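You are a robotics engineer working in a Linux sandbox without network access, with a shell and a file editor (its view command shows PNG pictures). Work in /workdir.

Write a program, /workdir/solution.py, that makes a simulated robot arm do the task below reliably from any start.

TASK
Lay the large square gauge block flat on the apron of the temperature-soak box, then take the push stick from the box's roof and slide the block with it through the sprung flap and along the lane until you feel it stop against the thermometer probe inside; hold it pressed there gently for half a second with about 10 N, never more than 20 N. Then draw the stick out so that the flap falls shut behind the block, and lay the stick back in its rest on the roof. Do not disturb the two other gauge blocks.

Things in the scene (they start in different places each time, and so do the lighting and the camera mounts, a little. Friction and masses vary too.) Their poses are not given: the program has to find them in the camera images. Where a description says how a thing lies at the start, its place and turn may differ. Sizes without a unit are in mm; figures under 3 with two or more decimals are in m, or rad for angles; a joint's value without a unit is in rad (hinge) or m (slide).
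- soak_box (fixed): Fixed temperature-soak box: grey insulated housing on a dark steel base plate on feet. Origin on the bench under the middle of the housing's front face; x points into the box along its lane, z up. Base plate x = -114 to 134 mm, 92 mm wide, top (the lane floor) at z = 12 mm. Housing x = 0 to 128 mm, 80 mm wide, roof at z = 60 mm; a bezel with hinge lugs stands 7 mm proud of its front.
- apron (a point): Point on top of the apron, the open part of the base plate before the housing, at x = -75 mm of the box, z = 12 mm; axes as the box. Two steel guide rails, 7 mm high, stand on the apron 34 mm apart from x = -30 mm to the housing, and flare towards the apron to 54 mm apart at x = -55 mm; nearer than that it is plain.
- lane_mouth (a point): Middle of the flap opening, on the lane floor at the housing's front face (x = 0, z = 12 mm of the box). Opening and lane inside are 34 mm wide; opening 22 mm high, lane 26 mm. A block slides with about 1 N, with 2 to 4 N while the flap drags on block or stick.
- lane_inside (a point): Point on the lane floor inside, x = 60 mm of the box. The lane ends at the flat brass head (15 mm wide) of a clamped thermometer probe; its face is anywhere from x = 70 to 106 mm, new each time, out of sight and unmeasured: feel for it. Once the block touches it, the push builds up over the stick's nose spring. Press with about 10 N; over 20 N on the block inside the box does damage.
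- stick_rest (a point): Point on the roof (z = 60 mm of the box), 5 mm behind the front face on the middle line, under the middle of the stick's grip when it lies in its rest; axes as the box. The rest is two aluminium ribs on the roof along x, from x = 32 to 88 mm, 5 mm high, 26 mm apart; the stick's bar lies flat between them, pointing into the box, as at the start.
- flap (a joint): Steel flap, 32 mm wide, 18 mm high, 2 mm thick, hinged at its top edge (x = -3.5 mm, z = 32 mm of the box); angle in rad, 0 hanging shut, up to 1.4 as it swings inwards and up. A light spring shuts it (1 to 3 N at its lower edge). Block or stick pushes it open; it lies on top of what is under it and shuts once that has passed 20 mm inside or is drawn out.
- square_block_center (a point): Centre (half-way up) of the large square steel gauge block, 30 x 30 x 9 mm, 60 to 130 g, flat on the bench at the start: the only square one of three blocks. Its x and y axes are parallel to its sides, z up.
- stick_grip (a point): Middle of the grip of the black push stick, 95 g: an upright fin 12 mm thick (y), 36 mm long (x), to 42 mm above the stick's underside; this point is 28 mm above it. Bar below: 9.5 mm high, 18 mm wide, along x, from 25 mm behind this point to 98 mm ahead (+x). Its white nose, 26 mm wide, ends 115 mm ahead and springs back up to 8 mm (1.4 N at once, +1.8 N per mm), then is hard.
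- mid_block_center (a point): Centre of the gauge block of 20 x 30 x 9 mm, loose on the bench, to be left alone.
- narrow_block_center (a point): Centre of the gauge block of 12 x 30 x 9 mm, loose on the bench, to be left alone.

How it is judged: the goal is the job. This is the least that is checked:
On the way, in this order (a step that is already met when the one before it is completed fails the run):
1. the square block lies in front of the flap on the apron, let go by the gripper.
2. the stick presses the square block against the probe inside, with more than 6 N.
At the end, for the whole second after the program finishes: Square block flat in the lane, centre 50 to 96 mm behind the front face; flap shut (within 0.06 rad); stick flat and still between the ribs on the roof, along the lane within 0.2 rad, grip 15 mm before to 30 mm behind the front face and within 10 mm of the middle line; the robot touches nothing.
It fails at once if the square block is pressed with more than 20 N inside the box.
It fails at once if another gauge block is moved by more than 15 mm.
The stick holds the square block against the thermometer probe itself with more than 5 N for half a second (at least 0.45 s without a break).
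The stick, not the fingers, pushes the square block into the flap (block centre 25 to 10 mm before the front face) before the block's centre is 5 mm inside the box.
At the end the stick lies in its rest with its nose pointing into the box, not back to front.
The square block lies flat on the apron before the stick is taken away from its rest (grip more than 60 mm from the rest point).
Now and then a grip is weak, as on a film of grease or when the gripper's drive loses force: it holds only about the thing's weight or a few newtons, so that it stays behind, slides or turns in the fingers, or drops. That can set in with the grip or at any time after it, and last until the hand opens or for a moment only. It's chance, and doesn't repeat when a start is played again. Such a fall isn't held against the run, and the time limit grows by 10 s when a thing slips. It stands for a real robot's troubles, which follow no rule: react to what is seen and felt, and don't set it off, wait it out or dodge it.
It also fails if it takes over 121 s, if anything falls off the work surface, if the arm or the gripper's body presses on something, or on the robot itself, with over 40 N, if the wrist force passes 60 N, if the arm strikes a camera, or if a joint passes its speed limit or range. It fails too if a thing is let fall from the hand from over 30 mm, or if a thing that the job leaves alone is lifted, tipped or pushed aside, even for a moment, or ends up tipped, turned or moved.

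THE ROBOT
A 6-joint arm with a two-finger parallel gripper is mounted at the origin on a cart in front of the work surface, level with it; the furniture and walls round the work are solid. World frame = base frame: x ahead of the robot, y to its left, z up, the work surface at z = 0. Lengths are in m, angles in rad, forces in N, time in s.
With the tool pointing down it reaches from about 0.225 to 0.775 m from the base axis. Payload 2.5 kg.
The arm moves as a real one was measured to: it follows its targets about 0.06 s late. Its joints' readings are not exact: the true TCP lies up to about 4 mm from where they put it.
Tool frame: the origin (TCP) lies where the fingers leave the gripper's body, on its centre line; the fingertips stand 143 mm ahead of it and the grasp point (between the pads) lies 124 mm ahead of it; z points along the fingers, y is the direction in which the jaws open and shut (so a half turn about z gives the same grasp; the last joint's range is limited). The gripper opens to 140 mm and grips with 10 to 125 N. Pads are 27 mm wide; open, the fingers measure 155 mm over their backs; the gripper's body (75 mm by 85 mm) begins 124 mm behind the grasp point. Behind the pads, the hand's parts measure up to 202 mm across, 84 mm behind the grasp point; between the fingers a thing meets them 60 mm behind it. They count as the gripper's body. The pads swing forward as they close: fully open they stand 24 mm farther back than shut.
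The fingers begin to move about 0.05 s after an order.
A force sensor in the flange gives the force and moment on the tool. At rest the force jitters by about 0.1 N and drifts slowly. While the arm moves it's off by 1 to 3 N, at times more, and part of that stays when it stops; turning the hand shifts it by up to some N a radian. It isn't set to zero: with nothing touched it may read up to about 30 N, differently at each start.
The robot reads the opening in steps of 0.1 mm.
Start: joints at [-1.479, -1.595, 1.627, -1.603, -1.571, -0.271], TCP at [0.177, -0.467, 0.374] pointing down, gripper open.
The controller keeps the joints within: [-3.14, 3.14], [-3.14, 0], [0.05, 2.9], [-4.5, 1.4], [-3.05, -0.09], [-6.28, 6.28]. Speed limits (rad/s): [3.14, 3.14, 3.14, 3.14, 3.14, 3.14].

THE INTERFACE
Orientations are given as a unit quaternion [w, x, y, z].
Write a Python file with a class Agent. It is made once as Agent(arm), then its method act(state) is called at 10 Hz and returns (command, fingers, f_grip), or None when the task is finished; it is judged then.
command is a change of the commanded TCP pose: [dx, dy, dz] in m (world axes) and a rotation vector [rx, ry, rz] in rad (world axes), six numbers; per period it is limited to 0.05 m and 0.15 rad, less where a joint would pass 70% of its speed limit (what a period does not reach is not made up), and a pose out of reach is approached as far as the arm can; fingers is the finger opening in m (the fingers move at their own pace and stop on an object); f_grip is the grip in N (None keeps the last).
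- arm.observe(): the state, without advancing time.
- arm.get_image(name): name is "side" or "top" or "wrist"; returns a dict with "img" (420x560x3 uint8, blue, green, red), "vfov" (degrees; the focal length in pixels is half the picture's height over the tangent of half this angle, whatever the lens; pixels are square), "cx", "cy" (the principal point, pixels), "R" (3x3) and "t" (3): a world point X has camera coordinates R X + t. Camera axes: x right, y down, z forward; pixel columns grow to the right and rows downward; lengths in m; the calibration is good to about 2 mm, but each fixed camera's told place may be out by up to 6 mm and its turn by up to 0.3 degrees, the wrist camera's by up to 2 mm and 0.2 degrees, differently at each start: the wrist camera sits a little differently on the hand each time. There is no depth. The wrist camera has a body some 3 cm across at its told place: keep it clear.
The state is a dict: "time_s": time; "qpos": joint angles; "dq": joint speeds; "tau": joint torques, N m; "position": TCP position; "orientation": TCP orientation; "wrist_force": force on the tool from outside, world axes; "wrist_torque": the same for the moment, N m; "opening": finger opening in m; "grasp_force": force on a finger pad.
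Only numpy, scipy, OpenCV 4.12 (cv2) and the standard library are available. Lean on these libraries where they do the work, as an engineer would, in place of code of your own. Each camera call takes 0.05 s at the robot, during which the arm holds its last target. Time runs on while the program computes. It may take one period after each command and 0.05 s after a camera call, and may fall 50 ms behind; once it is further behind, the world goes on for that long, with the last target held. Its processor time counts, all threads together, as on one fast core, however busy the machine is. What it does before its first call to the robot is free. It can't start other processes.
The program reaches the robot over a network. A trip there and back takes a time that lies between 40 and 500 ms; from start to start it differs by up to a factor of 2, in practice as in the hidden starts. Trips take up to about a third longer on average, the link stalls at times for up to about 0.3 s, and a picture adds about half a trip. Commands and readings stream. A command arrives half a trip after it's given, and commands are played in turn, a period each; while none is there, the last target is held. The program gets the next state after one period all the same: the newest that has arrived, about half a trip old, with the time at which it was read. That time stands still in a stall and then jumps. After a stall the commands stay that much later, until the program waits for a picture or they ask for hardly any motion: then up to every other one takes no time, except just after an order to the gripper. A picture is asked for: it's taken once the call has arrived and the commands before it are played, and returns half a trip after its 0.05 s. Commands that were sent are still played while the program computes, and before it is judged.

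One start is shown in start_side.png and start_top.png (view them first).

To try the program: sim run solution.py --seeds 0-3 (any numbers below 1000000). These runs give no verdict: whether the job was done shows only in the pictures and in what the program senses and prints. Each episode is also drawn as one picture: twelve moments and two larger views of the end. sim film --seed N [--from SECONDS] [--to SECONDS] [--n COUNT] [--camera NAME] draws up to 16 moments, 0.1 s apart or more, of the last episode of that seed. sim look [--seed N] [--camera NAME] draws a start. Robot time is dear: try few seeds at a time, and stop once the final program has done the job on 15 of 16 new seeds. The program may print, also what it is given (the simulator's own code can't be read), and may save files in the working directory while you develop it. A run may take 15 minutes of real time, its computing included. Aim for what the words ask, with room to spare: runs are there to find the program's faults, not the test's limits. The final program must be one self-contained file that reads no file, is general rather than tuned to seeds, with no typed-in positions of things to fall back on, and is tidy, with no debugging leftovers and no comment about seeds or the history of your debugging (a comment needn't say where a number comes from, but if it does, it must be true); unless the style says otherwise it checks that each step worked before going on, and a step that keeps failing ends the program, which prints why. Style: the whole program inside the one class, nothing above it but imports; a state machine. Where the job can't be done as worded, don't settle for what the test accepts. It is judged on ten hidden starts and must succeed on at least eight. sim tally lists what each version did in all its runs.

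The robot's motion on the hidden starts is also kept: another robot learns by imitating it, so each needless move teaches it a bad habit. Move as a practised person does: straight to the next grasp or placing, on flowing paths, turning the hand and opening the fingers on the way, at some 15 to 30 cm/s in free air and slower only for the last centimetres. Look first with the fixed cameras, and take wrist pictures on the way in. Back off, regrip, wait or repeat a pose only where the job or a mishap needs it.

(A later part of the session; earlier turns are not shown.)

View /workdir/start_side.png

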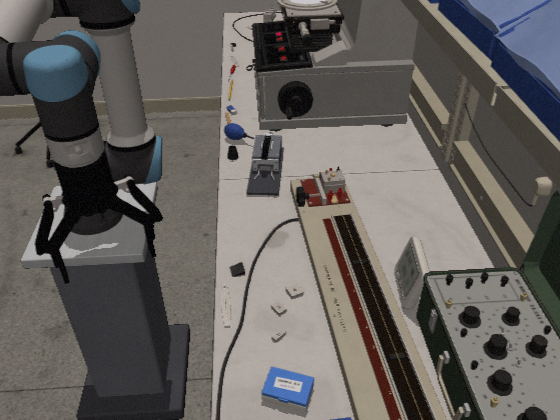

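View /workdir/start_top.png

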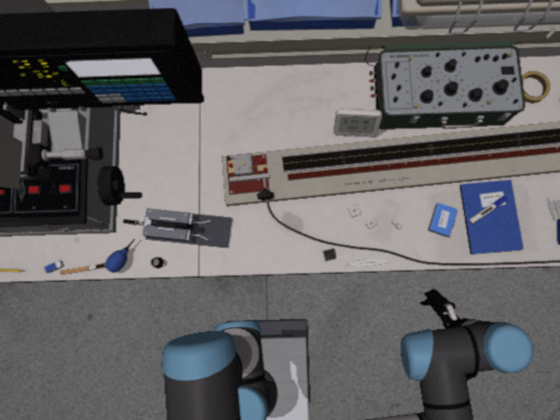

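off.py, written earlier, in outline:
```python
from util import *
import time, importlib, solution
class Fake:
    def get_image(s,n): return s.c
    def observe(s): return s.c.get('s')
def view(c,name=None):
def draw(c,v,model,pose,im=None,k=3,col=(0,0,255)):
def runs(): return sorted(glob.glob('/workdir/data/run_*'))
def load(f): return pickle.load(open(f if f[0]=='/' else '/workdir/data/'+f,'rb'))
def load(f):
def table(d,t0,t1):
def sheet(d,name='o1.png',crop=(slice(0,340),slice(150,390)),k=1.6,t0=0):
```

```bash
cd /workdir; cat > t9.py <<'E'
from off import *
from scipy.ndimage import maximum_filter
def find_blocks(self, views):
    scale, centre, half = 0.0015, self.pose(0.495, 0, self.BLOCK_HEIGHT), np.array([0.24, 0.69])
    v, u = np.mgrid[-26:27, -26:27].astype(np.float32) * scale
    radius = np.hypot(u, v)
    def mean_over(image, mask):
        mask = mask.astype(np.float32)
        return cv2.filter2D(image.astype(np.float32), -1, mask / mask.sum())
    details, blobs = [], []
    for view in views:
        colour = self.plan_view(view, view["colour"], centre, half, scale)
        grey = colour.mean(2)
        bench = np.median(colour[grey > np.percentile(grey, 75)], 0)
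        detail = cv2.morphologyEx(grey, cv2.MORPH_BLACKHAT, np.ones((9, 9)))
        foreign = (grey < bench.mean() - 0.95) | (np.ptp(colour - bench, axis=2) > 0.13)
        busy = foreign | (detail > 0.09)
        core = mean_over(np.clip(detail - 0.04, 0, 0.15), radius < 0.02)
        alone = (mean_over(busy, abs(radius - 0.033) < 0.004) < 0.35) & (mean_over(foreign, radius < 0.012) < 0.3)
        details.append(detail); blobs.append((core,alone))
    both = np.minimum(*[cv2.dilate(c*a,np.ones((7,7))) for c,a in blobs]); both=cv2.GaussianBlur(both,(0,0),3)
    peaks = np.argwhere((both == maximum_filter(both, 25)) & (both > 0.002))
    def unit(m): m=m.astype(np.float32); return m/m.sum()
    found=[]
    s=np.s_[12:-12,12:-12]
    for i,j in peaks:
        res=[]
        patches=[cv2.getRectSubPix(d,(55,55),(float(j),float(i))) for d in details]
        patches=[np.clip(p/max(np.percentile(p,97),.1),0,1).astype(np.float32) for p in patches]
        for yaw in np.radians(np.arange(0,90,7.5)):
            x,y=u*np.cos(yaw)+v*np.sin(yaw),v*np.cos(yaw)-u*np.sin(yaw); out=np.maximum(abs(x),abs(y))
            T=(DOT*unit(np.exp(-(radius/.003)**2))+OUT*unit(np.exp(-((out-.0165)/.002)**2)*(np.minimum(abs(x),abs(y))<.015))-INN*unit((radius>.0065)&(out<.012)))[s]
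            r=[cv2.minMaxLoc(cv2.matchTemplate(p,T,cv2.TM_CCORR)) for p in patches]
            res.append((r[0][1]+r[1][1],*(centre[:2]-half+(np.array([j,i])+(np.array(r[0][3])+r[1][3])/2-13)*scale),yaw,both[i,j],r[0][1],r[1][1],np.linalg.norm(np.array(r[0][3])-r[1][3])*1.5))
        found.append(max(res))
    return np.array(sorted(found,reverse=True))
DOT,OUT,INN=1,2,3
if __name__=='__main__':
  S=pickle.load(open('data/S.pk','rb')); ims=[]
  for k,s in enumerate(S):
    V=[view(c) for c in s]; t=time.process_time(); r=find_blocks(A,V); print(k,'%.2f'%(time.process_time()-t),' | '.join('%.2f (%.2f,%.2f) e%.0f d%.0f'%(*x[:3],x[4]*1e3,x[7]) for x in r))
    im=ortho(s[1],.39,.58,-.53,-.17,.009,.00115); cv2.putText(im,str(k),(2,14),0,.5,(0,0,255))
    for n,(_,x,y,a,*_) in enumerate(r):
        P=np.array([[1,1],[1,-1],[-1,-1],[-1,1]])*.02@np.array([[np.cos(a),np.sin(a)],[-np.sin(a),np.cos(a)]])+[x,y]
        cv2.polylines(im,[np.c_[(-.17-P[:,1])/.00115,(.58-P[:,0])/.00115].round().astype('i4')],True,(0,0,255) if n==0 else (0,200,0))
    ims.append(im)
  ims+=[ims[0]*0]*(-len(ims)%6)
  cv2.imwrite('o1.png',np.vstack([np.hstack(ims[i:i+6]) for i in range(0,len(ims),6)]))
E
python3 t9.py
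```

View /workdir/o1.png

```text
0 0.74 3.01 (0.48,-0.32) e24 d13 | 1.80 (0.34,-0.35) e23 d20 | 1.77 (0.27,-0.28) e6 d30 | 1.76 (0.50,-0.44) e21 d12 | 1.70 (0.57,-0.63) e46 d14 | 1.66 (0.37,0.55) e46 d30 | 1.62 (0.54,-0.05) e56 d3 | 1.61 (0.35,0.14) e19 d11 | 1.60 (0.32,0.02) e13 d30 | 1.59 (0.47,0.12) e30 d18 | 1.55 (0.33,-0.06) e10 d22 | 1.50 (0.55,0.05) e28 d10 | 1.47 (0.55,-0.01) e33 d28 | 1.47 (0.37,0.59) e13 d9 | 1.43 (0.46,0.30) e44 d31 | 1.43 (0.68,-0.06) e7 d21 | 1.42 (0.65,0.08) e18 d35 | 1.41 (0.27,-0.03) e3 d2 | 1.41 (0.37,0.29) e34 d5 | 1.40 (0.42,0.12) e45 d28 | 1.39 (0.53,0.42) e41 d23 | 1.39 (0.40,-0.25) e56 d22 | 1.37 (0.50,0.15) e21 d15 | 1.37 (0.35,0.48) e31 d20 | 1.37 (0.33,-0.18) e17 d19 | 1.37 (0.48,0.47) e23 d19 | 1.37 (0.33,-0.29) e13 d26 | 1.36 (0.45,-0.53) e8 d22 | 1.35 (0.35,0.69) e29 d33 | 1.33 (0.34,-0.67) e60 d23 | 1.30 (0.34,-0.61) e59 d36 | 1.29 (0.27,-0.42) e4 d8 | 1.28 (0.35,0.64) e12 d38 | 1.28 (0.47,0.17) e23 d22 | 1.25 (0.26,-0.17) e4 d21 | 1.25 (0.40,0.14) e46 d28 | 1.22 (0.68,0.16) e35 d20 | 1.21 (0.58,-0.35) e47 d27 | 1.21 (0.26,0.28) e3 d15 | 1.20 (0.42,0.23) e40 d13 | 1.20 (0.35,-0.55) e55 d9 | 1.18 (0.50,-0.54) e8 d30 | 1.18 (0.48,0.20) e25 d20 | 1.17 (0.54,0.14) e19 d35 | 1.17 (0.57,-0.42) e47 d15 | 1.17 (0.38,0.29) e23 d12 | 1.17 (0.36,0.49) e21 d15 | 1.15 (0.42,0.37) e59 d21 | 1.13 (0.56,-0.21) e42 d10 | 1.13 (0.48,0.27) e18 d15 | 1.13 (0.37,0.25) e24 d43 | 1.13 (0.56,-0.27) e42 d10 | 1.12 (0.56,-0.16) e43 d31 | 1.12 (0.58,-0.53) e42 d36 | 1.11 (0.58,-0.47) e46 d7 | 1.11 (0.45,-0.16) e52 d15 | 1.10 (0.46,0.56) e14 d27 | 1.10 (0.68,0.06) e19 d10 | 1.10 (0.58,-0.55) e42 d13 | 1.09 (0.57,-0.31) e47 d10 | 1.08 (0.59,-0.69) e9 d0 | 1.06 (0.37,-0.45) e49 d39 | 1.05 (0.45,0.26) e28 d11 | 1.05 (0.38,-0.42) e50 d29 | 1.01 (0.61,-0.07) e15 d29 | 1.01 (0.35,0.38) e18 d12 | 0.99 (0.49,-0.09) e53 d20 | 0.94 (0.25,0.67) e4 d9 | 0.94 (0.52,-0.60) e10 d23 | 0.93 (0.71,-0.32) e5 d34 | 0.85 (0.61,-0.10) e6 d39 | 0.80 (0.43,-0.58) e21 d20
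1 0.86 2.42 (0.51,-0.31) e16 d8 | 1.95 (0.38,0.57) e55 d12 | 1.82 (0.46,-0.45) e13 d15 | 1.80 (0.29,-0.28) e7 d11 | 1.74 (0.54,-0.07) e50 d29 | 1.69 (0.35,0.38) e12 d10 | 1.61 (0.38,0.60) e9 d14 | 1.60 (0.65,0.16) e33 d31 | 1.59 (0.45,-0.53) e9 d30 | 1.58 (0.68,0.16) e32 d35 | 1.58 (0.38,-0.26) e12 d12 | 1.58 (0.28,-0.54) e7 d23 | 1.57 (0.51,0.12) e62 d18 | 1.57 (0.35,0.14) e26 d6 | 1.56 (0.33,-0.06) e2 d19 | 1.55 (0.42,0.34) e29 d14 | 1.55 (0.43,-0.58) e16 d6 | 1.54 (0.56,-0.03) e40 d12 | 1.52 (0.69,-0.06) e7 d20 | 1.50 (0.28,-0.43) e5 d27 | 1.48 (0.47,0.13) e49 d18 | 1.48 (0.48,0.53) e13 d35 | 1.46 (0.28,-0.49) e7 d26 | 1.45 (0.32,-0.01) e3 d17 | 1.45 (0.74,0.51) e5 d34 | 1.45 (0.40,-0.25) e57 d12 | 1.45 (0.43,0.02) e5 d22 | 1.44 (0.38,0.25) e25 d29 | 1.44 (0.29,0.04) e4 d27 | 1.40 (0.53,0.21) e43 d32 | 1.38 (0.62,-0.07) e6 d18 | 1.38 (0.52,0.17) e42 d10 | 1.37 (0.57,-0.64) e44 d5 | 1.36 (0.53,0.05) e37 d9 | 1.36 (0.36,0.55) e33 d10 | 1.36 (0.47,-0.54) e6 d15 | 1.34 (0.43,0.37) e42 d26 | 1.33 (0.55,0.15) e28 d8 | 1.31 (0.38,0.29) e20 d3 | 1.31 (0.51,-0.59) e17 d14 | 1.30 (0.49,0.49) e7 d32 | 1.29 (0.33,-0.22) e15 d30 | 1.29 (0.47,0.22) e53 d2 | 1.29 (0.61,0.14) e29 d23 | 1.28 (0.51,0.40) e39 d35 | 1.28 (0.37,0.26) e23 d12 | 1.28 (0.64,0.07) e8 d31 | 1.27 (0.34,-0.68) e58 d15 | 1.27 (0.48,0.63) e5 d3 | 1.25 (0.69,0.04) e3 d2 | 1.24 (0.32,-0.34) e15 d22 | 1.24 (0.28,-0.14) e3 d28 | 1.23 (0.53,0.27) e29 d24 | 1.20 (0.68,0.06) e19 d15 | 1.20 (0.35,-0.57) e49 d18 | 1.18 (0.27,0.63) e2 d32 | 1.17 (0.52,-0.57) e8 d11 | 1.16 (0.27,-0.03) e4 d10 | 1.16 (0.58,-0.33) e46 d35 | 1.15 (0.45,-0.59) e13 d8 | 1.13 (0.36,0.69) e29 d20 | 1.13 (0.25,0.68) e4 d16 | 1.13 (0.58,-0.48) e41 d28 | 1.12 (0.56,-0.21) e42 d13 | 1.11 (0.55,-0.09) e41 d7 | 1.11 (0.73,0.15) e28 d4 | 1.11 (0.59,-0.39) e46 d10 | 1.10 (0.58,-0.53) e41 d16 | 1.10 (0.57,-0.24) e42 d26 | 1.10 (0.59,-0.58) e42 d5 | 1.10 (0.31,0.33) e7 d6 | 1.09 (0.52,0.33) e49 d38 | 1.09 (0.56,-0.15) e42 d29 | 1.08 (0.37,-0.46) e53 d22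 | 1.08 (0.72,-0.39) e4 d13 | 1.07 (0.26,-0.09) e3 d21 | 1.04 (0.39,0.35) e7 d45 | 1.03 (0.43,-0.20) e54 d5 | 1.03 (0.47,-0.13) e51 d38 | 1.02 (0.51,-0.08) e54 d19 | 1.01 (0.70,-0.23) e3 d18 | 1.01 (0.70,-0.20) e3 d16 | 1.01 (0.33,-0.15) e5 d23 | 0.97 (0.47,0.70) e5 d23 | 0.89 (0.69,-0.03) e2 d22 | 0.85 (0.71,-0.30) e3 d14 | 0.85 (0.70,-0.12) e5 d15 | 0.84 (0.73,-0.35) e2 d36
2 0.76 2.62 (0.50,-0.32) e31 d5 | 2.02 (0.51,-0.24) e28 d5 | 1.75 (0.54,-0.07) e55 d22 | 1.71 (0.47,0.15) e36 d27 | 1.67 (0.37,0.57) e51 d3 | 1.65 (0.69,-0.05) e6 d16 | 1.62 (0.34,-0.29) e23 d24 | 1.62 (0.35,0.13) e30 d6 | 1.58 (0.46,0.06) e16 d10 | 1.57 (0.46,-0.02) e3 d6 | 1.56 (0.39,0.29) e23 d8 | 1.56 (0.41,0.15) e51 d29 | 1.55 (0.28,-0.06) e5 d42 | 1.53 (0.47,0.48) e17 d28 | 1.52 (0.32,-0.05) e15 d21 | 1.52 (0.50,0.43) e18 d13 | 1.49 (0.44,-0.58) e21 d5 | 1.46 (0.32,-0.19) e17 d18 | 1.46 (0.51,0.15) e29 d7 | 1.43 (0.51,-0.48) e17 d4 | 1.43 (0.40,-0.25) e57 d4 | 1.43 (0.55,0.06) e29 d9 | 1.42 (0.55,-0.02) e43 d9 | 1.41 (0.58,-0.64) e49 d9 | 1.41 (0.32,-0.11) e20 d24 | 1.40 (0.34,-0.62) e55 d20 | 1.40 (0.47,0.53) e20 d44 | 1.39 (0.68,0.16) e33 d30 | 1.39 (0.36,0.56) e39 d8 | 1.37 (0.42,0.19) e50 d12 | 1.37 (0.47,0.11) e25 d15 | 1.36 (0.43,0.37) e41 d26 | 1.36 (0.47,0.19) e40 d26 | 1.35 (0.43,0.24) e33 d11 | 1.33 (0.45,-0.53) e4 d32 | 1.33 (0.63,0.14) e33 d24 | 1.31 (0.26,0.30) e2 d30 | 1.30 (0.64,0.15) e34 d19 | 1.29 (0.70,0.08) e12 d11 | 1.28 (0.62,-0.06) e5 d21 | 1.28 (0.47,0.65) e10 d17 | 1.25 (0.48,0.23) e34 d7 | 1.25 (0.34,0.30) e17 d28 | 1.21 (0.25,0.03) e4 d20 | 1.21 (0.39,0.01) e5 d19 | 1.21 (0.57,0.13) e31 d26 | 1.21 (0.69,-0.01) e4 d38 | 1.19 (0.58,-0.41) e50 d6 | 1.19 (0.73,0.51) e8 d14 | 1.18 (0.38,0.24) e22 d8 | 1.17 (0.69,0.08) e12 d16 | 1.16 (0.35,-0.67) e52 d8 | 1.16 (0.36,-0.53) e59 d24 | 1.16 (0.34,0.62) e10 d26 | 1.15 (0.59,-0.48) e45 d29 | 1.15 (0.59,-0.49) e44 d2 | 1.14 (0.59,-0.57) e44 d21 | 1.14 (0.27,-0.17) e5 d16 | 1.14 (0.56,-0.13) e45 d5 | 1.13 (0.58,-0.35) e46 d4 |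 1.13 (0.59,-0.56) e45 d3 | 1.13 (0.57,-0.21) e45 d32 | 1.12 (0.47,0.31) e45 d13 | 1.12 (0.37,0.67) e32 d16 | 1.11 (0.37,0.39) e10 d4 | 1.11 (0.37,0.35) e10 d31 | 1.08 (0.57,-0.31) e47 d9 | 1.08 (0.53,-0.59) e19 d19 | 1.08 (0.38,-0.45) e53 d8 | 1.07 (0.48,-0.10) e56 d2 | 1.06 (0.74,0.15) e35 d36 | 1.06 (0.50,0.28) e36 d29 | 1.05 (0.44,-0.19) e53 d26 | 0.87 (0.70,-0.13) e3 d8
3 0.73 2.75 (0.49,-0.39) e21 d3 | 1.85 (0.48,-0.31) e11 d2 | 1.72 (0.31,-0.04) e11 d26 | 1.72 (0.58,-0.64) e48 d8 | 1.71 (0.29,-0.29) e6 d18 | 1.68 (0.30,-0.45) e6 d22 | 1.64 (0.44,0.11) e40 d22 | 1.64 (0.33,-0.35) e16 d23 | 1.64 (0.48,0.46) e11 d26 | 1.58 (0.37,0.55) e52 d19 | 1.56 (0.70,0.01) e3 d30 | 1.56 (0.55,-0.03) e37 d3 | 1.53 (0.35,0.36) e17 d11 | 1.48 (0.41,-0.00) e4 d15 | 1.46 (0.54,0.05) e30 d16 | 1.46 (0.45,-0.53) e8 d17 | 1.43 (0.47,0.56) e9 d17 | 1.42 (0.35,0.68) e27 d20 | 1.41 (0.50,0.06) e24 d9 | 1.40 (0.43,0.17) e48 d31 | 1.40 (0.33,-0.64) e59 d15 | 1.40 (0.62,0.13) e30 d13 | 1.39 (0.40,-0.26) e54 d8 | 1.39 (0.34,-0.41) e18 d32 | 1.39 (0.37,0.62) e6 d35 | 1.39 (0.33,-0.19) e12 d22 | 1.37 (0.69,-0.06) e6 d13 | 1.36 (0.52,-0.34) e18 d12 | 1.36 (0.47,0.11) e36 d19 | 1.33 (0.47,0.48) e9 d18 | 1.32 (0.64,0.08) e10 d39 | 1.32 (0.32,0.03) e16 d23 | 1.32 (0.35,0.51) e34 d42 | 1.32 (0.31,-0.13) e14 d34 | 1.31 (0.33,-0.57) e59 d17 | 1.30 (0.47,0.24) e26 d28 | 1.29 (0.48,0.30) e32 d9 | 1.29 (0.34,0.48) e29 d2 | 1.29 (0.42,0.36) e56 d21 | 1.28 (0.47,0.66) e4 d35 | 1.27 (0.70,0.15) e29 d24 | 1.26 (0.61,-0.07) e7 d28 | 1.26 (0.47,0.55) e9 d23 | 1.22 (0.50,0.14) e29 d40 | 1.19 (0.55,0.13) e30 d23 | 1.17 (0.52,0.39) e30 d26 | 1.17 (0.44,-0.57) e24 d23 | 1.16 (0.41,-0.32) e50 d10 | 1.16 (0.59,-0.42) e44 d27 | 1.16 (0.56,-0.20) e42 d35 | 1.15 (0.47,0.24) e28 d27 | 1.15 (0.52,-0.57) e15 d8 | 1.15 (0.68,0.06) e27 d10 | 1.14 (0.52,-0.59) e13 d11 | 1.14 (0.58,-0.32) e49 d32 | 1.14 (0.39,0.26) e24 d7 | 1.13 (0.56,-0.18) e43 d5 | 1.12 (0.56,-0.23) e42 d22 | 1.12 (0.37,0.25) e27 d35 | 1.12 (0.38,0.27) e24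 d20 | 1.12 (0.58,-0.58) e42 d32 | 1.11 (0.59,-0.55) e42 d30 | 1.11 (0.58,-0.46) e44 d9 | 1.09 (0.38,-0.44) e53 d20 | 1.08 (0.38,0.29) e21 d21 | 1.05 (0.47,-0.12) e52 d31 | 1.03 (0.74,0.13) e20 d26 | 1.01 (0.52,-0.09) e55 d29 | 1.01 (0.43,-0.20) e53 d11 | 0.90 (0.25,0.51) e3 d9
4 0.75 3.02 (0.49,-0.46) e39 d0 | 1.94 (0.37,0.56) e52 d20 | 1.74 (0.40,0.14) e25 d6 | 1.68 (0.48,-0.33) e29 d35 | 1.60 (0.69,-0.06) e5 d9 | 1.60 (0.40,-0.25) e57 d6 | 1.55 (0.54,0.14) e33 d27 | 1.54 (0.50,0.14) e20 d28 | 1.54 (0.55,-0.02) e37 d14 | 1.52 (0.31,-0.03) e11 d33 | 1.52 (0.34,-0.31) e22 d6 | 1.50 (0.48,0.06) e5 d2 | 1.49 (0.44,-0.53) e10 d29 | 1.48 (0.30,0.58) e2 d40 | 1.48 (0.54,0.06) e23 d3 | 1.46 (0.58,-0.63) e38 d21 | 1.46 (0.66,0.16) e34 d24 | 1.42 (0.34,0.49) e22 d5 | 1.42 (0.34,0.16) e30 d8 | 1.41 (0.32,-0.11) e21 d20 | 1.41 (0.43,0.25) e48 d26 | 1.41 (0.35,0.68) e29 d32 | 1.37 (0.33,0.07) e13 d2 | 1.34 (0.42,0.37) e33 d26 | 1.34 (0.33,-0.64) e61 d23 | 1.34 (0.38,0.28) e18 d2 | 1.30 (0.48,0.53) e11 d24 | 1.30 (0.32,-0.16) e10 d30 | 1.30 (0.33,-0.68) e59 d21 | 1.28 (0.39,0.26) e28 d4 | 1.26 (0.44,0.20) e35 d9 | 1.26 (0.61,0.14) e30 d22 | 1.25 (0.45,0.30) e28 d26 | 1.25 (0.49,0.31) e30 d26 | 1.24 (0.47,0.50) e10 d15 | 1.24 (0.48,0.39) e32 d24 | 1.23 (0.62,-0.07) e9 d15 | 1.21 (0.52,-0.56) e18 d8 | 1.21 (0.59,-0.64) e34 d14 | 1.21 (0.36,0.28) e12 d14 | 1.20 (0.25,-0.18) e4 d27 | 1.19 (0.69,0.05) e5 d8 | 1.19 (0.26,-0.41) e2 d18 | 1.18 (0.57,-0.32) e44 d20 | 1.16 (0.49,0.19) e24 d16 | 1.15 (0.58,-0.47) e41 d8 | 1.15 (0.58,-0.53) e40 d9 | 1.15 (0.56,-0.23) e39 d21 | 1.15 (0.35,-0.52) e54 d10 | 1.15 (0.56,-0.16) e41 d23 | 1.15 (0.47,0.64) e10 d2 | 1.15 (0.58,-0.53) e40 d8 | 1.14 (0.57,-0.41) e44 d29 | 1.14 (0.57,-0.36) e44 d0 | 1.12 (0.58,-0.46) e40 d12 | 1.12 (0.39,-0.41) e52 d3 | 1.11 (0.59,-0.59) e38 d29 | 1.11 (0.67,-0.01) e8 d40 | 1.10 (0.68,0.06) e16 d16 | 1.07 (0.48,-0.10) e55 d2 | 1.06 (0.64,-0.54) e8 d22 | 1.05 (0.36,-0.46) e53 d26 | 1.05 (0.62,-0.12) e8 d21 | 1.05 (0.47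,0.45) e2 d3 | 1.05 (0.65,-0.60) e12 d30 | 1.05 (0.65,-0.53) e4 d18 | 1.04 (0.44,-0.18) e54 d9 | 1.03 (0.47,0.55) e4 d20 | 1.00 (0.71,-0.37) e3 d15 | 0.98 (0.43,-0.57) e26 d21 | 0.97 (0.39,0.38) e19 d9 | 0.96 (0.53,-0.61) e11 d41 | 0.95 (0.37,0.26) e24 d28 | 0.93 (0.69,-0.12) e2 d25 | 0.90 (0.48,-0.54) e5 d9 | 0.82 (0.27,0.55) e2 d8
5 0.76 2.75 (0.50,-0.25) e20 d5 | 1.93 (0.32,-0.03) e14 d34 | 1.92 (0.49,-0.49) e24 d26 | 1.85 (0.35,0.57) e48 d23 | 1.79 (0.28,-0.30) e8 d16 | 1.77 (0.34,-0.33) e14 d28 | 1.72 (0.53,-0.07) e53 d30 | 1.63 (0.66,0.15) e34 d9 | 1.62 (0.47,0.49) e17 d12 | 1.62 (0.45,-0.53) e5 d13 | 1.62 (0.43,0.11) e31 d14 | 1.61 (0.68,-0.06) e6 d6 | 1.56 (0.42,0.15) e48 d32 | 1.53 (0.46,0.09) e53 d21 | 1.51 (0.29,0.05) e4 d28 | 1.47 (0.33,-0.26) e13 d11 | 1.45 (0.27,-0.42) e4 d8 | 1.43 (0.39,-0.02) e6 d12 | 1.41 (0.33,-0.36) e15 d30 | 1.41 (0.54,-0.02) e30 d4 | 1.41 (0.34,0.15) e23 d4 | 1.41 (0.34,0.49) e23 d8 | 1.41 (0.38,0.26) e10 d8 | 1.41 (0.46,0.59) e9 d7 | 1.40 (0.45,-0.33) e19 d9 | 1.36 (0.57,-0.64) e38 d9 | 1.35 (0.32,-0.67) e60 d13 | 1.35 (0.54,0.05) e33 d23 | 1.34 (0.34,0.69) e30 d2 | 1.33 (0.49,0.42) e16 d20 | 1.32 (0.32,-0.58) e55 d13 | 1.30 (0.50,-0.61) e11 d35 | 1.30 (0.30,-0.13) e11 d20 | 1.28 (0.39,-0.25) e55 d13 | 1.27 (0.32,0.68) e7 d22 | 1.25 (0.59,-0.35) e43 d6 | 1.25 (0.42,0.36) e47 d8 | 1.23 (0.64,0.08) e7 d38 | 1.21 (0.34,-0.55) e54 d11 | 1.21 (0.55,-0.13) e37 d3 | 1.20 (0.32,0.08) e11 d14 | 1.20 (0.55,-0.13) e37 d3 | 1.20 (0.27,-0.06) e4 d34 | 1.18 (0.33,0.27) e11 d15 | 1.18 (0.56,-0.21) e37 d18 | 1.17 (0.55,-0.16) e38 d5 | 1.16 (0.51,-0.57) e11 d26 | 1.16 (0.58,-0.57) e36 d33 | 1.16 (0.56,-0.26) e36 d22 | 1.16 (0.68,0.06) e24 d5 | 1.15 (0.27,0.68) e2 d6 | 1.15 (0.57,-0.41) e42 d6 | 1.14 (0.49,0.19) e23 d21 | 1.14 (0.58,0.14) e28 d20 | 1.14 (0.56,-0.31) e42 d10 | 1.14 (0.42,-0.58) e17 d8 | 1.14 (0.58,-0.55) e36 d12 | 1.14 (0.52,0.15) e25 d36 | 1.13 (0.62,-0.12) e3 d24 | 1.13 (0.58,-0.51) e37 d38 | 1.13 (0.58,-0.48) e39 d25 | 1.13 (0.60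,-0.06) e5 d21 | 1.13 (0.34,0.39) e10 d6 | 1.13 (0.46,0.69) e3 d19 | 1.12 (0.36,0.30) e11 d33 | 1.12 (0.47,0.29) e49 d28 | 1.12 (0.39,0.30) e11 d46 | 1.10 (0.43,-0.18) e53 d15 | 1.08 (0.25,-0.63) e6 d11 | 1.08 (0.47,-0.12) e52 d24 | 1.07 (0.27,-0.02) e2 d15 | 1.07 (0.35,0.37) e9 d4 | 1.06 (0.72,0.14) e29 d13 | 1.06 (0.35,-0.47) e52 d22 | 1.05 (0.36,0.68) e32 d20 | 1.02 (0.52,-0.09) e54 d14 | 1.02 (0.33,-0.17) e8 d37 | 1.00 (0.26,-0.09) e3 d30 | 0.94 (0.70,-0.31) e6 d3 | 0.89 (0.72,-0.38) e12 d18
6 0.62 2.69 (0.50,-0.35) e27 d8 | 1.83 (0.38,0.57) e50 d29 | 1.81 (0.50,0.12) e27 d17 | 1.66 (0.52,-0.44) e26 d14 | 1.64 (0.40,-0.25) e54 d4 | 1.62 (0.39,-0.22) e11 d10 | 1.59 (0.35,0.69) e28 d13 | 1.57 (0.33,-0.30) e17 d46 | 1.55 (0.44,0.13) e58 d34 | 1.53 (0.47,0.47) e12 d25 | 1.53 (0.34,0.13) e33 d10 | 1.53 (0.32,0.59) e3 d21 | 1.49 (0.27,-0.31) e5 d46 | 1.47 (0.38,0.26) e27 d15 | 1.43 (0.45,-0.53) e9 d25 | 1.40 (0.45,-0.43) e13 d12 | 1.40 (0.66,0.15) e31 d9 | 1.37 (0.46,0.17) e48 d34 | 1.34 (0.34,-0.27) e14 d9 | 1.33 (0.39,0.26) e24 d3 | 1.31 (0.69,0.07) e14 d9 | 1.30 (0.61,0.14) e30 d27 | 1.30 (0.53,0.16) e27 d21 | 1.29 (0.34,-0.68) e49 d21 | 1.29 (0.33,-0.56) e60 d16 | 1.28 (0.32,-0.13) e16 d33 | 1.27 (0.33,-0.40) e16 d8 | 1.27 (0.47,0.60) e9 d8 | 1.27 (0.34,0.50) e24 d22 | 1.26 (0.43,0.36) e39 d14 | 1.25 (0.28,0.03) e2 d23 | 1.24 (0.27,-0.05) e6 d9 | 1.22 (0.35,0.40) e11 d31 | 1.22 (0.70,0.16) e28 d23 | 1.21 (0.53,-0.01) e11 d42 | 1.21 (0.35,-0.66) e49 d27 | 1.19 (0.51,0.32) e44 d34 | 1.18 (0.56,0.31) e3 d48 | 1.18 (0.27,-0.63) e5 d15 | 1.17 (0.59,-0.51) e19 d13 | 1.16 (0.58,-0.39) e22 d9 | 1.15 (0.57,-0.33) e13 d6 | 1.14 (0.48,0.54) e15 d15 | 1.14 (0.35,0.45) e16 d38 | 1.13 (0.58,-0.58) e10 d24 | 1.13 (0.33,0.00) e16 d33 | 1.12 (0.52,-0.60) e8 d30 | 1.12 (0.36,-0.50) e50 d17 | 1.11 (0.52,-0.57) e12 d20 | 1.11 (0.56,-0.15) e13 d21 | 1.11 (0.57,-0.26) e10 d29 | 1.09 (0.41,-0.31) e50 d21 | 1.08 (0.38,-0.45) e52 d15 | 1.08 (0.56,-0.19) e11 d14 | 1.08 (0.50,0.38) e10 d44 |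 1.05 (0.44,-0.18) e53 d33 | 1.05 (0.44,-0.56) e34 d5 | 1.05 (0.26,0.67) e2 d4 | 1.02 (0.48,-0.10) e53 d4 | 0.88 (0.27,-0.17) e3 d13
7 0.71 2.72 (0.49,-0.28) e27 d8 | 1.89 (0.36,0.57) e58 d9 | 1.89 (0.49,-0.44) e27 d14 | 1.82 (0.54,-0.07) e53 d26 | 1.75 (0.34,0.13) e24 d5 | 1.71 (0.33,0.08) e4 d39 | 1.63 (0.47,0.47) e6 d28 | 1.61 (0.40,-0.25) e57 d12 | 1.60 (0.35,-0.34) e22 d14 | 1.60 (0.47,0.28) e21 d9 | 1.59 (0.38,0.26) e22 d2 | 1.58 (0.42,0.14) e30 d15 | 1.57 (0.32,0.03) e8 d21 | 1.56 (0.45,-0.53) e7 d29 | 1.55 (0.69,-0.05) e6 d18 | 1.54 (0.55,-0.03) e37 d12 | 1.53 (0.47,0.17) e30 d10 | 1.52 (0.50,0.41) e25 d32 | 1.51 (0.32,-0.03) e11 d21 | 1.49 (0.25,-0.27) e7 d10 | 1.49 (0.42,0.15) e31 d30 | 1.48 (0.31,-0.18) e15 d20 | 1.47 (0.69,0.07) e15 d27 | 1.46 (0.34,0.50) e24 d18 | 1.46 (0.65,0.15) e38 d10 | 1.45 (0.58,-0.63) e48 d21 | 1.44 (0.51,0.17) e39 d31 | 1.34 (0.27,-0.12) e3 d10 | 1.34 (0.42,0.05) e5 d8 | 1.34 (0.34,-0.67) e58 d19 | 1.31 (0.31,-0.10) e6 d33 | 1.31 (0.37,0.25) e20 d23 | 1.30 (0.33,0.20) e4 d39 | 1.30 (0.25,-0.04) e4 d3 | 1.30 (0.51,0.36) e24 d22 | 1.30 (0.48,-0.39) e22 d21 | 1.29 (0.51,0.25) e30 d8 | 1.27 (0.54,0.06) e19 d6 | 1.26 (0.52,0.32) e21 d29 | 1.25 (0.41,0.35) e46 d16 | 1.23 (0.33,0.35) e15 d36 | 1.21 (0.71,-0.28) e2 d19 | 1.20 (0.51,-0.58) e12 d14 | 1.20 (0.68,-0.01) e5 d36 | 1.20 (0.64,0.08) e5 d33 | 1.20 (0.33,0.62) e4 d19 | 1.20 (0.47,0.52) e14 d9 | 1.19 (0.36,0.67) e30 d10 | 1.19 (0.58,-0.41) e44 d21 | 1.19 (0.59,-0.37) e43 d32 | 1.17 (0.45,0.24) e47 d17 | 1.17 (0.56,-0.22) e40 d37 | 1.16 (0.55,-0.12) e41 d35 | 1.16 (0.57,-0.27) e40 d5 | 1.16 (0.52,-0.57) e16 d21 | 1.15 (0.35,-0.53) e55 d12 | 1.15 (0.53,0.10) e21 d24 | 1.14 (0.38,0.30) e10 d35 | 1.14 (0.59,-0.58) e40 d22 | 1.13 (0.46,0.58) e4 d36 | 1.12 (0.59,-0.54) e40 d40 | 1.11 (0.36,0.29) e12 d21 | 1.10 (0.58,-0.48) e42 d19 | 1.10 (0.57,-0.32) e43 d24 | 1.10 (0.44,-0.17) e53 d6 | 1.08 (0.49,-0.54) e7 d8 | 1.08 (0.47,-0.12) e53 d26 | 1.06 (0.44,-0.57) e24 d20 | 1.04 (0.38,-0.43) e54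 d5 | 1.04 (0.69,-0.11) e5 d39 | 0.99 (0.52,-0.08) e55 d3
< truncated lines 9-40 >
...e23 d28 | 1.47 (0.39,-0.25) e56 d21 | 1.47 (0.63,0.14) e26 d23 | 1.46 (0.32,-0.28) e16 d17 | 1.43 (0.47,0.46) e21 d12 | 1.43 (0.27,-0.42) e4 d18 | 1.41 (0.54,-0.03) e39 d3 | 1.40 (0.54,0.05) e36 d20 | 1.39 (0.33,-0.63) e62 d20 | 1.38 (0.46,0.30) e47 d33 | 1.36 (0.42,0.37) e56 d12 | 1.36 (0.31,-0.14) e18 d34 | 1.35 (0.34,0.69) e30 d15 | 1.35 (0.34,0.39) e14 d9 | 1.35 (0.36,0.25) e20 d41 | 1.34 (0.34,0.48) e27 d12 | 1.32 (0.27,0.03) e4 d25 | 1.28 (0.33,0.65) e13 d24 | 1.28 (0.27,-0.04) e3 d3 | 1.28 (0.41,0.17) e52 d17 | 1.26 (0.62,-0.06) e17 d29 | 1.26 (0.47,0.55) e12 d2 | 1.25 (0.63,0.14) e26 d14 | 1.25 (0.37,0.28) e24 d17 | 1.24 (0.58,0.13) e22 d17 | 1.24 (0.69,0.15) e29 d20 | 1.23 (0.44,-0.53) e10 d8 | 1.21 (0.47,0.62) e11 d12 | 1.21 (0.32,0.03) e11 d26 | 1.20 (0.49,-0.55) e13 d29 | 1.19 (0.64,0.08) e24 d24 | 1.18 (0.32,-0.43) e18 d23 | 1.16 (0.49,0.15) e27 d11 | 1.16 (0.33,-0.69) e50 d23 | 1.16 (0.55,-0.17) e42 d35 | 1.16 (0.56,-0.22) e41 d10 | 1.15 (0.57,-0.35) e43 d8 | 1.15 (0.54,-0.23) e41 d2 | 1.14 (0.46,-0.47) e24 d40 | 1.14 (0.57,-0.47) e41 d24 | 1.13 (0.57,-0.42) e47 d6 | 1.13 (0.40,-0.32) e50 d20 | 1.13 (0.58,-0.59) e42 d3 | 1.13 (0.42,0.21) e32 d23 | 1.12 (0.67,-0.05) e7 d28 | 1.12 (0.58,-0.54) e42 d30 | 1.11 (0.56,-0.33) e48 d9 | 1.11 (0.36,0.67) e26 d8 | 1.10 (0.38,-0.43) e52 d8 | 1.10 (0.49,0.41) e40 d14 | 1.10 (0.35,0.44) e10 d3 | 1.08 (0.36,-0.46) e51 d39 | 1.07 (0.50,-0.60) e13 d17 | 1.06 (0.43,-0.18) e53 d35 | 1.03 (0.63,-0.71) e8 d9 | 1.02 (0.72,-0.37) e34 d21 | 1.01 (0.52,-0.09) e53 d18 | 0.85 (0.27,-0.54) e17 d3
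40 0.80 3.01 (0.51,-0.45) e23 d9 | 2.00 (0.51,-0.26) e13 d11 | 1.97 (0.58,-0.63) e52 d10 | 1.85 (0.37,0.56) e49 d38 | 1.67 (0.35,0.38) e17 d9 | 1.62 (0.46,0.08) e41 d26 | 1.60 (0.32,-0.36) e16 d32 | 1.58 (0.40,-0.25) e56 d18 | 1.57 (0.38,0.60) e9 d29 | 1.54 (0.31,0.08) e10 d9 | 1.51 (0.42,0.15) e50 d28 | 1.50 (0.54,0.06) e35 d24 | 1.50 (0.35,0.14) e16 d23 | 1.49 (0.45,-0.53) e9 d23 | 1.48 (0.47,0.12) e21 d26 | 1.45 (0.27,-0.42) e3 d8 | 1.42 (0.39,-0.03) e4 d18 | 1.42 (0.67,0.16) e25 d10 | 1.40 (0.33,-0.58) e58 d15 | 1.38 (0.52,0.14) e23 d20 | 1.37 (0.32,-0.27) e20 d20 | 1.37 (0.38,0.29) e26 d5 | 1.37 (0.31,0.24) e14 d11 | 1.36 (0.37,0.29) e20 d10 | 1.34 (0.32,-0.21) e13 d33 | 1.33 (0.48,0.49) e16 d27 | 1.32 (0.69,-0.05) e7 d20 | 1.32 (0.37,0.26) e16 d16 | 1.32 (0.41,0.10) e51 d30 | 1.31 (0.64,0.15) e26 d26 | 1.30 (0.39,0.26) e28 d14 | 1.30 (0.32,-0.12) e20 d33 | 1.29 (0.67,0.06) e26 d14 | 1.29 (0.35,-0.55) e62 d8 | 1.28 (0.42,0.37) e54 d11 | 1.27 (0.28,0.05) e3 d29 | 1.25 (0.26,0.56) e2 d21 | 1.24 (0.34,-0.65) e56 d31 | 1.24 (0.35,0.69) e28 d8 | 1.23 (0.50,0.41) e36 d13 | 1.23 (0.55,-0.02) e39 d2 | 1.19 (0.64,0.08) e20 d38 | 1.19 (0.41,-0.29) e50 d34 | 1.18 (0.52,-0.56) e12 d27 | 1.18 (0.49,0.21) e28 d30 | 1.17 (0.60,-0.35) e48 d22 | 1.17 (0.51,-0.59) e16 d6 | 1.16 (0.45,0.20) e31 d23 | 1.16 (0.28,-0.16) e3 d8 | 1.16 (0.47,0.64) e6 d18 | 1.15 (0.61,0.14) e22 d29 | 1.15 (0.58,-0.41) e46 d11 | 1.14 (0.56,-0.11) e42 d14 | 1.13 (0.56,-0.20) e43 d3 | 1.13 (0.56,-0.20) e43 d3 | 1.13 (0.49,0.27) e56 d3 | 1.13 (0.37,0.70) e30 d32 | 1.12 (0.59,-0.56) e43 d5 | 1.12 (0.47,0.55) e16 d19 | 1.12 (0.58,-0.46) e45 d9 | 1.11 (0.58,-0.51) e43 d29 | 1.11 (0.35,0.44) e5 d2 | 1.11 (0.56,-0.16) e43 d12 | 1.10 (0.57,-0.30) e48 d2 | 1.10 (0.57,-0.26) e42 d32 | 1.10 (0.26,0.02) e3 d32 | 1.10 (0.61,-0.06) e12 d25 | 1.10 (0.39,-0.42) e53 d28 | 1.09 (0.43,-0.58) e18 d17 | 1.09 (0.46,-0.42) e17 d29 | 1.08 (0.27,-0.05) e3 d4 | 1.07 (0.32,0.01) e13 d28 | 1.06 (0.45,-0.15) e53 d9 | 1.05 (0.41,0.03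) e17 d24 | 1.02 (0.52,-0.07) e53 d13 | 0.95 (0.49,0.18) e27 d8 | 0.93 (0.69,-0.13) e3 d17 | 0.91 (0.71,-0.20) e2 d8
41 0.77 2.63 (0.48,-0.34) e22 d4 | 1.83 (0.38,0.57) e53 d16 | 1.78 (0.54,-0.07) e54 d24 | 1.66 (0.46,0.13) e49 d8 | 1.66 (0.58,-0.63) e47 d2 | 1.59 (0.28,0.05) e3 d32 | 1.59 (0.47,0.54) e16 d34 | 1.57 (0.49,-0.25) e13 d15 | 1.55 (0.34,0.13) e31 d8 | 1.55 (0.48,0.61) e7 d30 | 1.54 (0.40,-0.24) e58 d10 | 1.53 (0.32,-0.04) e14 d17 | 1.50 (0.45,-0.53) e11 d27 | 1.49 (0.27,-0.42) e4 d8 | 1.49 (0.53,0.06) e30 d19 | 1.48 (0.39,0.35) e16 d8 | 1.48 (0.35,0.68) e30 d33 | 1.46 (0.47,0.48) e9 d37 | 1.46 (0.38,0.30) e16 d19 | 1.43 (0.31,0.06) e7 d27 | 1.43 (0.34,0.50) e28 d6 | 1.42 (0.69,-0.06) e3 d29 | 1.40 (0.55,-0.01) e41 d12 | 1.38 (0.48,-0.43) e17 d9 | 1.34 (0.51,0.18) e39 d15 | 1.34 (0.51,0.13) e49 d14 | 1.32 (0.33,-0.57) e58 d33 | 1.31 (0.32,-0.34) e13 d25 | 1.31 (0.51,-0.59) e17 d2 | 1.31 (0.43,0.35) e43 d40 | 1.31 (0.50,0.42) e20 d29 | 1.30 (0.52,-0.56) e15 d12 | 1.30 (0.41,0.02) e2 d3 | 1.29 (0.33,-0.63) e56 d3 | 1.27 (0.68,0.01) e2 d22 | 1.26 (0.27,-0.06) e5 d16 | 1.26 (0.61,0.15) e34 d37 | 1.25 (0.33,-0.17) e11 d24 | 1.25 (0.60,-0.06) e9 d15 | 1.23 (0.69,0.16) e28 d19 | 1.21 (0.39,0.15) e28 d9 | 1.21 (0.33,-0.30) e20 d7 | 1.20 (0.51,0.26) e30 d38 | 1.19 (0.59,-0.39) e44 d11 | 1.19 (0.29,-0.15) e3 d41 | 1.18 (0.45,0.19) e52 d23 | 1.18 (0.31,-0.26) e20 d24 | 1.18 (0.35,0.31) e11 d34 | 1.17 (0.70,-0.22) e2 d11 | 1.17 (0.38,0.52) e24 d24 | 1.16 (0.68,0.07) e15 d12 | 1.15 (0.55,-0.09) e42 d6 | 1.14 (0.50,0.23) e30 d11 | 1.14 (0.39,0.26) e27 d15 | 1.13 (0.58,-0.42) e43 d6 | 1.12 (0.33,0.43) e20 d5 | 1.12 (0.50,0.39) e14 d44 | 1.11 (0.57,-0.36) e43 d27 | 1.11 (0.59,-0.57) e42 d8 | 1.11 (0.56,-0.23) e42 d11 | 1.10 (0.26,-0.62) e6 d10 | 1.09 (0.56,-0.17) e41 d9 | 1.09 (0.51,0.33) e48 d35 | 1.09 (0.43,-0.57) e18 d17 | 1.09 (0.70,-0.25) e2 d12 | 1.08 (0.46,0.25) e30 d6 | 1.08 (0.57,-0.31) e47 d12 | 1.08 (0.38,-0.43) e52 d37 | 1.07 (0.69,-0.12) e3 d12 | 1.04 (0.34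,-0.36) e14 d35 | 1.03 (0.46,-0.13) e52 d8 | 1.03 (0.43,-0.18) e54 d3 | 1.00 (0.48,-0.10) e53 d4 | 0.97 (0.31,-0.10) e3 d32 | 0.95 (0.27,0.55) e2 d11 | 0.76 (0.44,-0.59) e13 d29
42 0.73 2.89 (0.51,-0.46) e25 d16 | 1.98 (0.48,-0.38) e24 d17 | 1.96 (0.35,-0.31) e26 d23 | 1.83 (0.47,0.47) e23 d13 | 1.74 (0.25,-0.28) e6 d11 | 1.74 (0.32,-0.19) e14 d37 | 1.68 (0.49,-0.34) e14 d35 | 1.62 (0.37,0.57) e44 d17 | 1.62 (0.68,0.08) e29 d41 | 1.61 (0.35,0.69) e22 d37 | 1.58 (0.64,0.08) e22 d37 | 1.57 (0.37,0.63) e7 d34 | 1.57 (0.31,-0.17) e15 d15 | 1.53 (0.40,-0.25) e56 d22 | 1.52 (0.44,-0.53) e9 d18 | 1.51 (0.48,0.16) e28 d26 | 1.49 (0.58,-0.62) e47 d24 | 1.48 (0.32,-0.07) e12 d23 | 1.48 (0.31,-0.03) e11 d9 | 1.47 (0.36,0.56) e33 d2 | 1.46 (0.68,0.16) e30 d29 | 1.46 (0.64,0.14) e28 d22 | 1.44 (0.43,0.18) e43 d18 | 1.44 (0.28,-0.44) e6 d15 | 1.42 (0.33,0.10) e12 d11 | 1.41 (0.27,-0.53) e28 d12 | 1.40 (0.48,0.55) e18 d6 | 1.39 (0.50,0.42) e40 d23 | 1.38 (0.38,0.31) e24 d32 | 1.37 (0.42,0.37) e42 d3 | 1.36 (0.53,0.04) e27 d7 | 1.36 (0.34,-0.66) e63 d13 | 1.33 (0.62,-0.06) e9 d25 | 1.33 (0.49,0.28) e23 d12 | 1.32 (0.55,-0.02) e25 d13 | 1.32 (0.34,-0.56) e61 d9 | 1.32 (0.47,0.04) e2 d21 | 1.31 (0.34,0.14) e14 d32 | 1.31 (0.27,-0.11) e3 d12 | 1.31 (0.58,0.14) e20 d31 | 1.28 (0.39,0.06) e3 d22 | 1.23 (0.42,0.22) e51 d21 | 1.22 (0.34,0.35) e8 d27 | 1.22 (0.37,0.28) e22 d10 | 1.20 (0.27,-0.05) e2 d16 | 1.16 (0.34,0.18) e15 d34 | 1.15 (0.27,-0.52) e30 d21 | 1.15 (0.55,-0.11) e41 d35 | 1.15 (0.56,-0.20) e42 d13 | 1.14 (0.36,0.68) e24 d18 | 1.13 (0.57,-0.31) e46 d32 | 1.13 (0.58,-0.44) e44 d38 | 1.13 (0.40,0.42) e3 d32 | 1.13 (0.33,0.43) e11 d38 | 1.12 (0.72,0.14) e17 d34 | 1.12 (0.56,-0.26) e43 d13 | 1.12 (0.36,0.47) e22 d23 | 1.12 (0.57,-0.37) e45 d37 | 1.12 (0.59,-0.58) e43 d12 | 1.11 (0.34,0.47) e11 d20 | 1.10 (0.58,-0.52) e43 d12 | 1.08 (0.38,-0.41) e52 d24 | 1.07 (0.50,-0.30) e24 d14 | 1.07 (0.49,0.37) e55 d14 | 1.06 (0.43,-0.19) e53 d5 | 1.06 (0.27,-0.63) e4 d30 | 1.05 (0.69,-0.05) e4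 d22 | 1.05 (0.52,-0.55) e8 d3 | 1.05 (0.46,-0.14) e53 d23 | 1.04 (0.44,-0.57) e19 d8 | 1.02 (0.52,-0.07) e54 d15 | 0.97 (0.47,0.36) e39 d17 | 0.96 (0.69,-0.12) e4 d9 | 0.94 (0.51,-0.59) e11 d13 | 0.83 (0.61,-0.68) e5 d37
43 0.62 2.88 (0.51,-0.25) e31 d7 | 1.93 (0.37,0.57) e50 d3 | 1.90 (0.43,0.10) e44 d12 | 1.69 (0.28,-0.29) e7 d14 | 1.67 (0.35,0.38) e12 d6 | 1.62 (0.57,-0.64) e40 d6 | 1.61 (0.46,0.30) e32 d25 | 1.57 (0.46,-0.47) e25 d30 | 1.54 (0.47,0.48) e9 d32 | 1.54 (0.49,0.09) e45 d30 | 1.50 (0.40,-0.25) e58 d5 | 1.50 (0.34,0.16) e28 d6 | 1.50 (0.66,0.16) e34 d28 | 1.48 (0.33,-0.31) e6 d11 | 1.48 (0.33,0.08) e4 d18 | 1.46 (0.27,-0.44) e4 d17 | 1.43 (0.33,-0.28) e13 d33 | 1.43 (0.55,-0.02) e32 d20 | 1.43 (0.65,0.15) e34 d13 | 1.42 (0.32,-0.07) e8 d28 | 1.39 (0.70,-0.06) e4 d17 | 1.39 (0.32,0.21) e13 d17 | 1.37 (0.42,0.17) e54 d36 | 1.35 (0.32,-0.01) e11 d38 | 1.34 (0.49,-0.36) e20 d6 | 1.34 (0.68,0.06) e15 d13 | 1.34 (0.51,0.15) e25 d12 | 1.34 (0.69,0.02) e5 d35 | 1.34 (0.68,-0.01) e5 d43 | 1.33 (0.33,0.32) e9 d8 | 1.33 (0.49,0.42) e7 d17 | 1.31 (0.44,0.34) e33 d30 | 1.28 (0.42,0.36) e37 d7 | 1.28 (0.31,0.45) e14 d33 | 1.28 (0.54,0.05) e23 d14 | 1.27 (0.48,0.52) e14 d21 | 1.22 (0.32,-0.65) e54 d26 | 1.22 (0.35,0.68) e31 d33 | 1.20 (0.60,0.14) e35 d32 | 1.20 (0.58,-0.31) e46 d30 | 1.20 (0.33,-0.61) e51 d18 | 1.19 (0.52,-0.57) e17 d8 | 1.19 (0.58,-0.40) e43 d17 | 1.18 (0.56,-0.19) e38 d3 | 1.17 (0.51,-0.60) e12 d9 | 1.17 (0.33,-0.26) e11 d20 | 1.15 (0.56,-0.23) e37 d33 | 1.15 (0.57,-0.35) e45 d8 | 1.13 (0.37,-0.44) e53 d24 | 1.12 (0.58,-0.55) e36 d9 | 1.11 (0.37,0.29) e4 d13 | 1.10 (0.45,-0.53) e6 d20 | 1.10 (0.58,-0.50) e36 d2 | 1.09 (0.37,-0.45) e54 d2 | 1.08 (0.43,-0.58) e23 d8 | 1.08 (0.71,0.52) e3 d33 | 1.06 (0.62,-0.13) e3 d9 | 1.05 (0.27,-0.07) e2 d28 | 1.04 (0.70,-0.15) e5 d20 | 1.04 (0.44,-0.18) e54 d2 | 1.01 (0.26,0.68) e3 d26 | 1.00 (0.36,0.26) e4 d4 | 1.00 (0.52,-0.08) e55 d32 | 0.99 (0.26,-0.11) e2 d21 | 0.96 (0.38,0.30) e4 d21
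44 0.74 2.76 (0.48,-0.33) e30 d4 | 1.89 (0.47,0.54) e4 d0 | 1.89 (0.43,0.36) e56 d5 | 1.81 (0.35,-0.21) e23 d32 | 1.74 (0.55,-0.01) e28 d37 | 1.74 (0.41,0.02) e16 d3 | 1.64 (0.55,0.04) e28 d15 | 1.60 (0.35,0.54) e27 d14 | 1.57 (0.53,-0.55) e8 d21 | 1.57 (0.32,-0.06) e11 d27 | 1.56 (0.66,0.15) e19 d14 | 1.53 (0.35,-0.31) e26 d11 | 1.53 (0.42,0.02) e26 d11 | 1.51 (0.43,0.04) e36 d2 | 1.51 (0.51,0.15) e36 d9 | 1.51 (0.32,0.01) e12 d33 | 1.50 (0.47,-0.38) e42 d20 | 1.49 (0.49,0.46) e22 d27 | 1.47 (0.49,0.41) e22 d20 | 1.47 (0.38,0.28) e25 d8 | 1.44 (0.32,-0.45) e11 d24 | 1.42 (0.35,0.43) e8 d11 | 1.41 (0.33,0.14) e9 d38 | 1.40 (0.33,-0.59) e57 d9 | 1.40 (0.35,0.62) e16 d27 | 1.40 (0.32,0.10) e13 d33 | 1.40 (0.49,0.01) e16 d15 | 1.39 (0.37,0.29) e21 d21 | 1.39 (0.35,0.67) e28 d8 | 1.39 (0.60,-0.34) e38 d11 | 1.38 (0.69,-0.07) e6 d21 | 1.35 (0.37,0.60) e17 d5 | 1.35 (0.37,0.48) e23 d23 | 1.35 (0.33,-0.14) e23 d29 | 1.34 (0.43,-0.58) e8 d15 | 1.33 (0.53,0.41) e21 d30 | 1.32 (0.34,0.53) e29 d28 | 1.28 (0.34,0.37) e29 d26 | 1.27 (0.43,0.09) e47 d30 | 1.27 (0.64,0.07) e14 d38 | 1.27 (0.46,-0.47) e19 d18 | 1.27 (0.60,-0.08) e6 d24 | 1.26 (0.70,0.49) e20 d26 | 1.26 (0.41,-0.04) e34 d23 | 1.26 (0.38,0.26) e22 d5 | 1.25 (0.68,0.06) e18 d16 | 1.24 (0.65,0.14) e21 d16 | 1.22 (0.26,-0.14) e2 d20 | 1.22 (0.26,-0.25) e3 d27 | 1.19 (0.40,-0.09) e8 d17 | 1.19 (0.65,-0.55) e5 d8 | 1.19 (0.28,-0.63) e3 d12 | 1.18 (0.55,-0.15) e32 d9 | 1.18 (0.55,-0.13) e32 d32 | 1.17 (0.56,-0.20) e32 d14 | 1.17 (0.40,-0.04) e34 d11 | 1.17 (0.56,-0.23) e32 d36 | 1.17 (0.59,-0.43) e30 d27 | 1.16 (0.41,0.16) e32 d2 | 1.16 (0.58,-0.51) e28 d3 | 1.16 (0.27,-0.17) e3 d28 | 1.16 (0.59,-0.58) e28 d12 | 1.15 (0.53,-0.09) e57 d11 | 1.14 (0.34,-0.64) e47 d27 | 1.13 (0.58,-0.60) e29 d28 | 1.12 (0.38,0.24) e15 d26 | 1.11 (0.46,0.06) e32 d26 | 1.11 (0.47,0.69) e2 d15 | 1.11 (0.42,-0.25) e53 d10 | 1.11 (0.36,0.67) e24 d9 | 1.06 (0.45,-0.55) e11 d11 | 1.05 (0.47,-0.12) e53 d11 | 1.05 (0.44,-0.18) e52 d12 | 1.05 (0.51,-0.61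) e13 d8 | 1.03 (0.37,-0.46) e50 d42 | 1.03 (0.28,-0.53) e42 d11 | 1.01 (0.28,0.51) e2 d22 | 1.01 (0.45,0.26) e44 d26 | 1.01 (0.27,-0.00) e2 d6 | 0.96 (0.28,-0.07) e2 d14
45 0.79 2.73 (0.53,-0.37) e41 d6 | 2.12 (0.45,-0.40) e33 d15 | 1.98 (0.37,0.57) e39 d9 | 1.90 (0.28,-0.29) e7 d18 | 1.81 (0.34,-0.37) e29 d19 | 1.72 (0.54,-0.08) e52 d27 | 1.66 (0.34,0.21) e12 d16 | 1.62 (0.38,0.28) e16 d5 | 1.61 (0.45,-0.53) e7 d20 | 1.59 (0.34,0.13) e20 d27 | 1.57 (0.55,0.13) e24 d38 | 1.56 (0.55,-0.03) e41 d11 | 1.52 (0.68,0.15) e29 d32 | 1.50 (0.33,0.06) e16 d24 | 1.49 (0.31,-0.05) e12 d26 | 1.44 (0.40,-0.25) e56 d10 | 1.44 (0.50,0.41) e46 d21 | 1.43 (0.65,0.15) e30 d37 | 1.42 (0.33,-0.56) e61 d2 | 1.41 (0.68,-0.06) e8 d17 | 1.41 (0.54,0.05) e26 d11 | 1.40 (0.42,0.05) e21 d29 | 1.38 (0.61,-0.07) e4 d20 | 1.37 (0.42,-0.64) e5 d30 | 1.36 (0.48,0.50) e23 d16 | 1.36 (0.48,0.12) e18 d15 | 1.35 (0.33,-0.16) e18 d5 | 1.34 (0.48,0.18) e38 d28 | 1.34 (0.33,0.53) e29 d31 | 1.34 (0.44,0.19) e50 d13 | 1.33 (0.28,-0.42) e3 d20 | 1.32 (0.33,-0.66) e63 d27 | 1.32 (0.69,0.00) e4 d14 | 1.30 (0.30,-0.12) e19 d20 | 1.28 (0.42,0.37) e34 d16 | 1.27 (0.33,0.44) e16 d13 | 1.27 (0.44,0.26) e49 d5 | 1.26 (0.31,-0.28) e22 d6 | 1.26 (0.43,0.28) e35 d16 | 1.25 (0.43,-0.58) e13 d8 | 1.25 (0.49,0.62) e8 d36 | 1.23 (0.35,0.66) e33 d10 | 1.22 (0.49,0.29) e39 d34 | 1.22 (0.33,-0.21) e20 d30 | 1.21 (0.49,0.24) e31 d18 | 1.21 (0.69,0.04) e4 d5 | 1.20 (0.53,-0.31) e23 d26 | 1.20 (0.52,-0.59) e15 d20 | 1.19 (0.38,0.25) e18 d26 | 1.19 (0.69,0.07) e13 d26 | 1.19 (0.59,-0.40) e45 d8 | 1.18 (0.53,-0.09) e55 d2 | 1.18 (0.37,-0.40) e54 d4 | 1.18 (0.26,0.02) e3 d31 | 1.17 (0.61,0.14) e29 d14 | 1.17 (0.57,-0.62) e44 d2 | 1.16 (0.50,0.32) e36 d29 | 1.16 (0.58,-0.39) e45 d20 | 1.15 (0.27,-0.03) e4 d18 | 1.15 (0.55,-0.16) e44 d28 | 1.15 (0.35,0.62) e12 d34 | 1.14 (0.56,-0.25) e43 d10 | 1.14 (0.35,0.31) e17 d39 | 1.14 (0.58,-0.32) e48 d24 | 1.13 (0.25,-0.18) e3 d17 | 1.13 (0.26,-0.63) e7 d8 | 1.13 (0.27,0.54) e2 d21 | 1.12 (0.39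,0.36) e12 d21 | 1.12 (0.43,0.23) e47 d22 | 1.11 (0.58,-0.46) e42 d27 | 1.09 (0.72,-0.39) e5 d32 | 1.09 (0.58,-0.55) e44 d6 | 1.09 (0.74,0.14) e18 d11 | 1.09 (0.26,-0.10) e3 d26 | 1.08 (0.39,0.13) e26 d11 | 1.08 (0.27,0.68) e3 d5 | 1.07 (0.32,0.00) e12 d17 | 1.05 (0.46,-0.14) e53 d6 | 1.05 (0.37,-0.46) e53 d22 | 1.02 (0.44,-0.17) e54 d35 | 0.98 (0.70,-0.18) e3 d24 | 0.96 (0.69,-0.13) e5 d16 | 0.88 (0.71,-0.26) e3 d12
```

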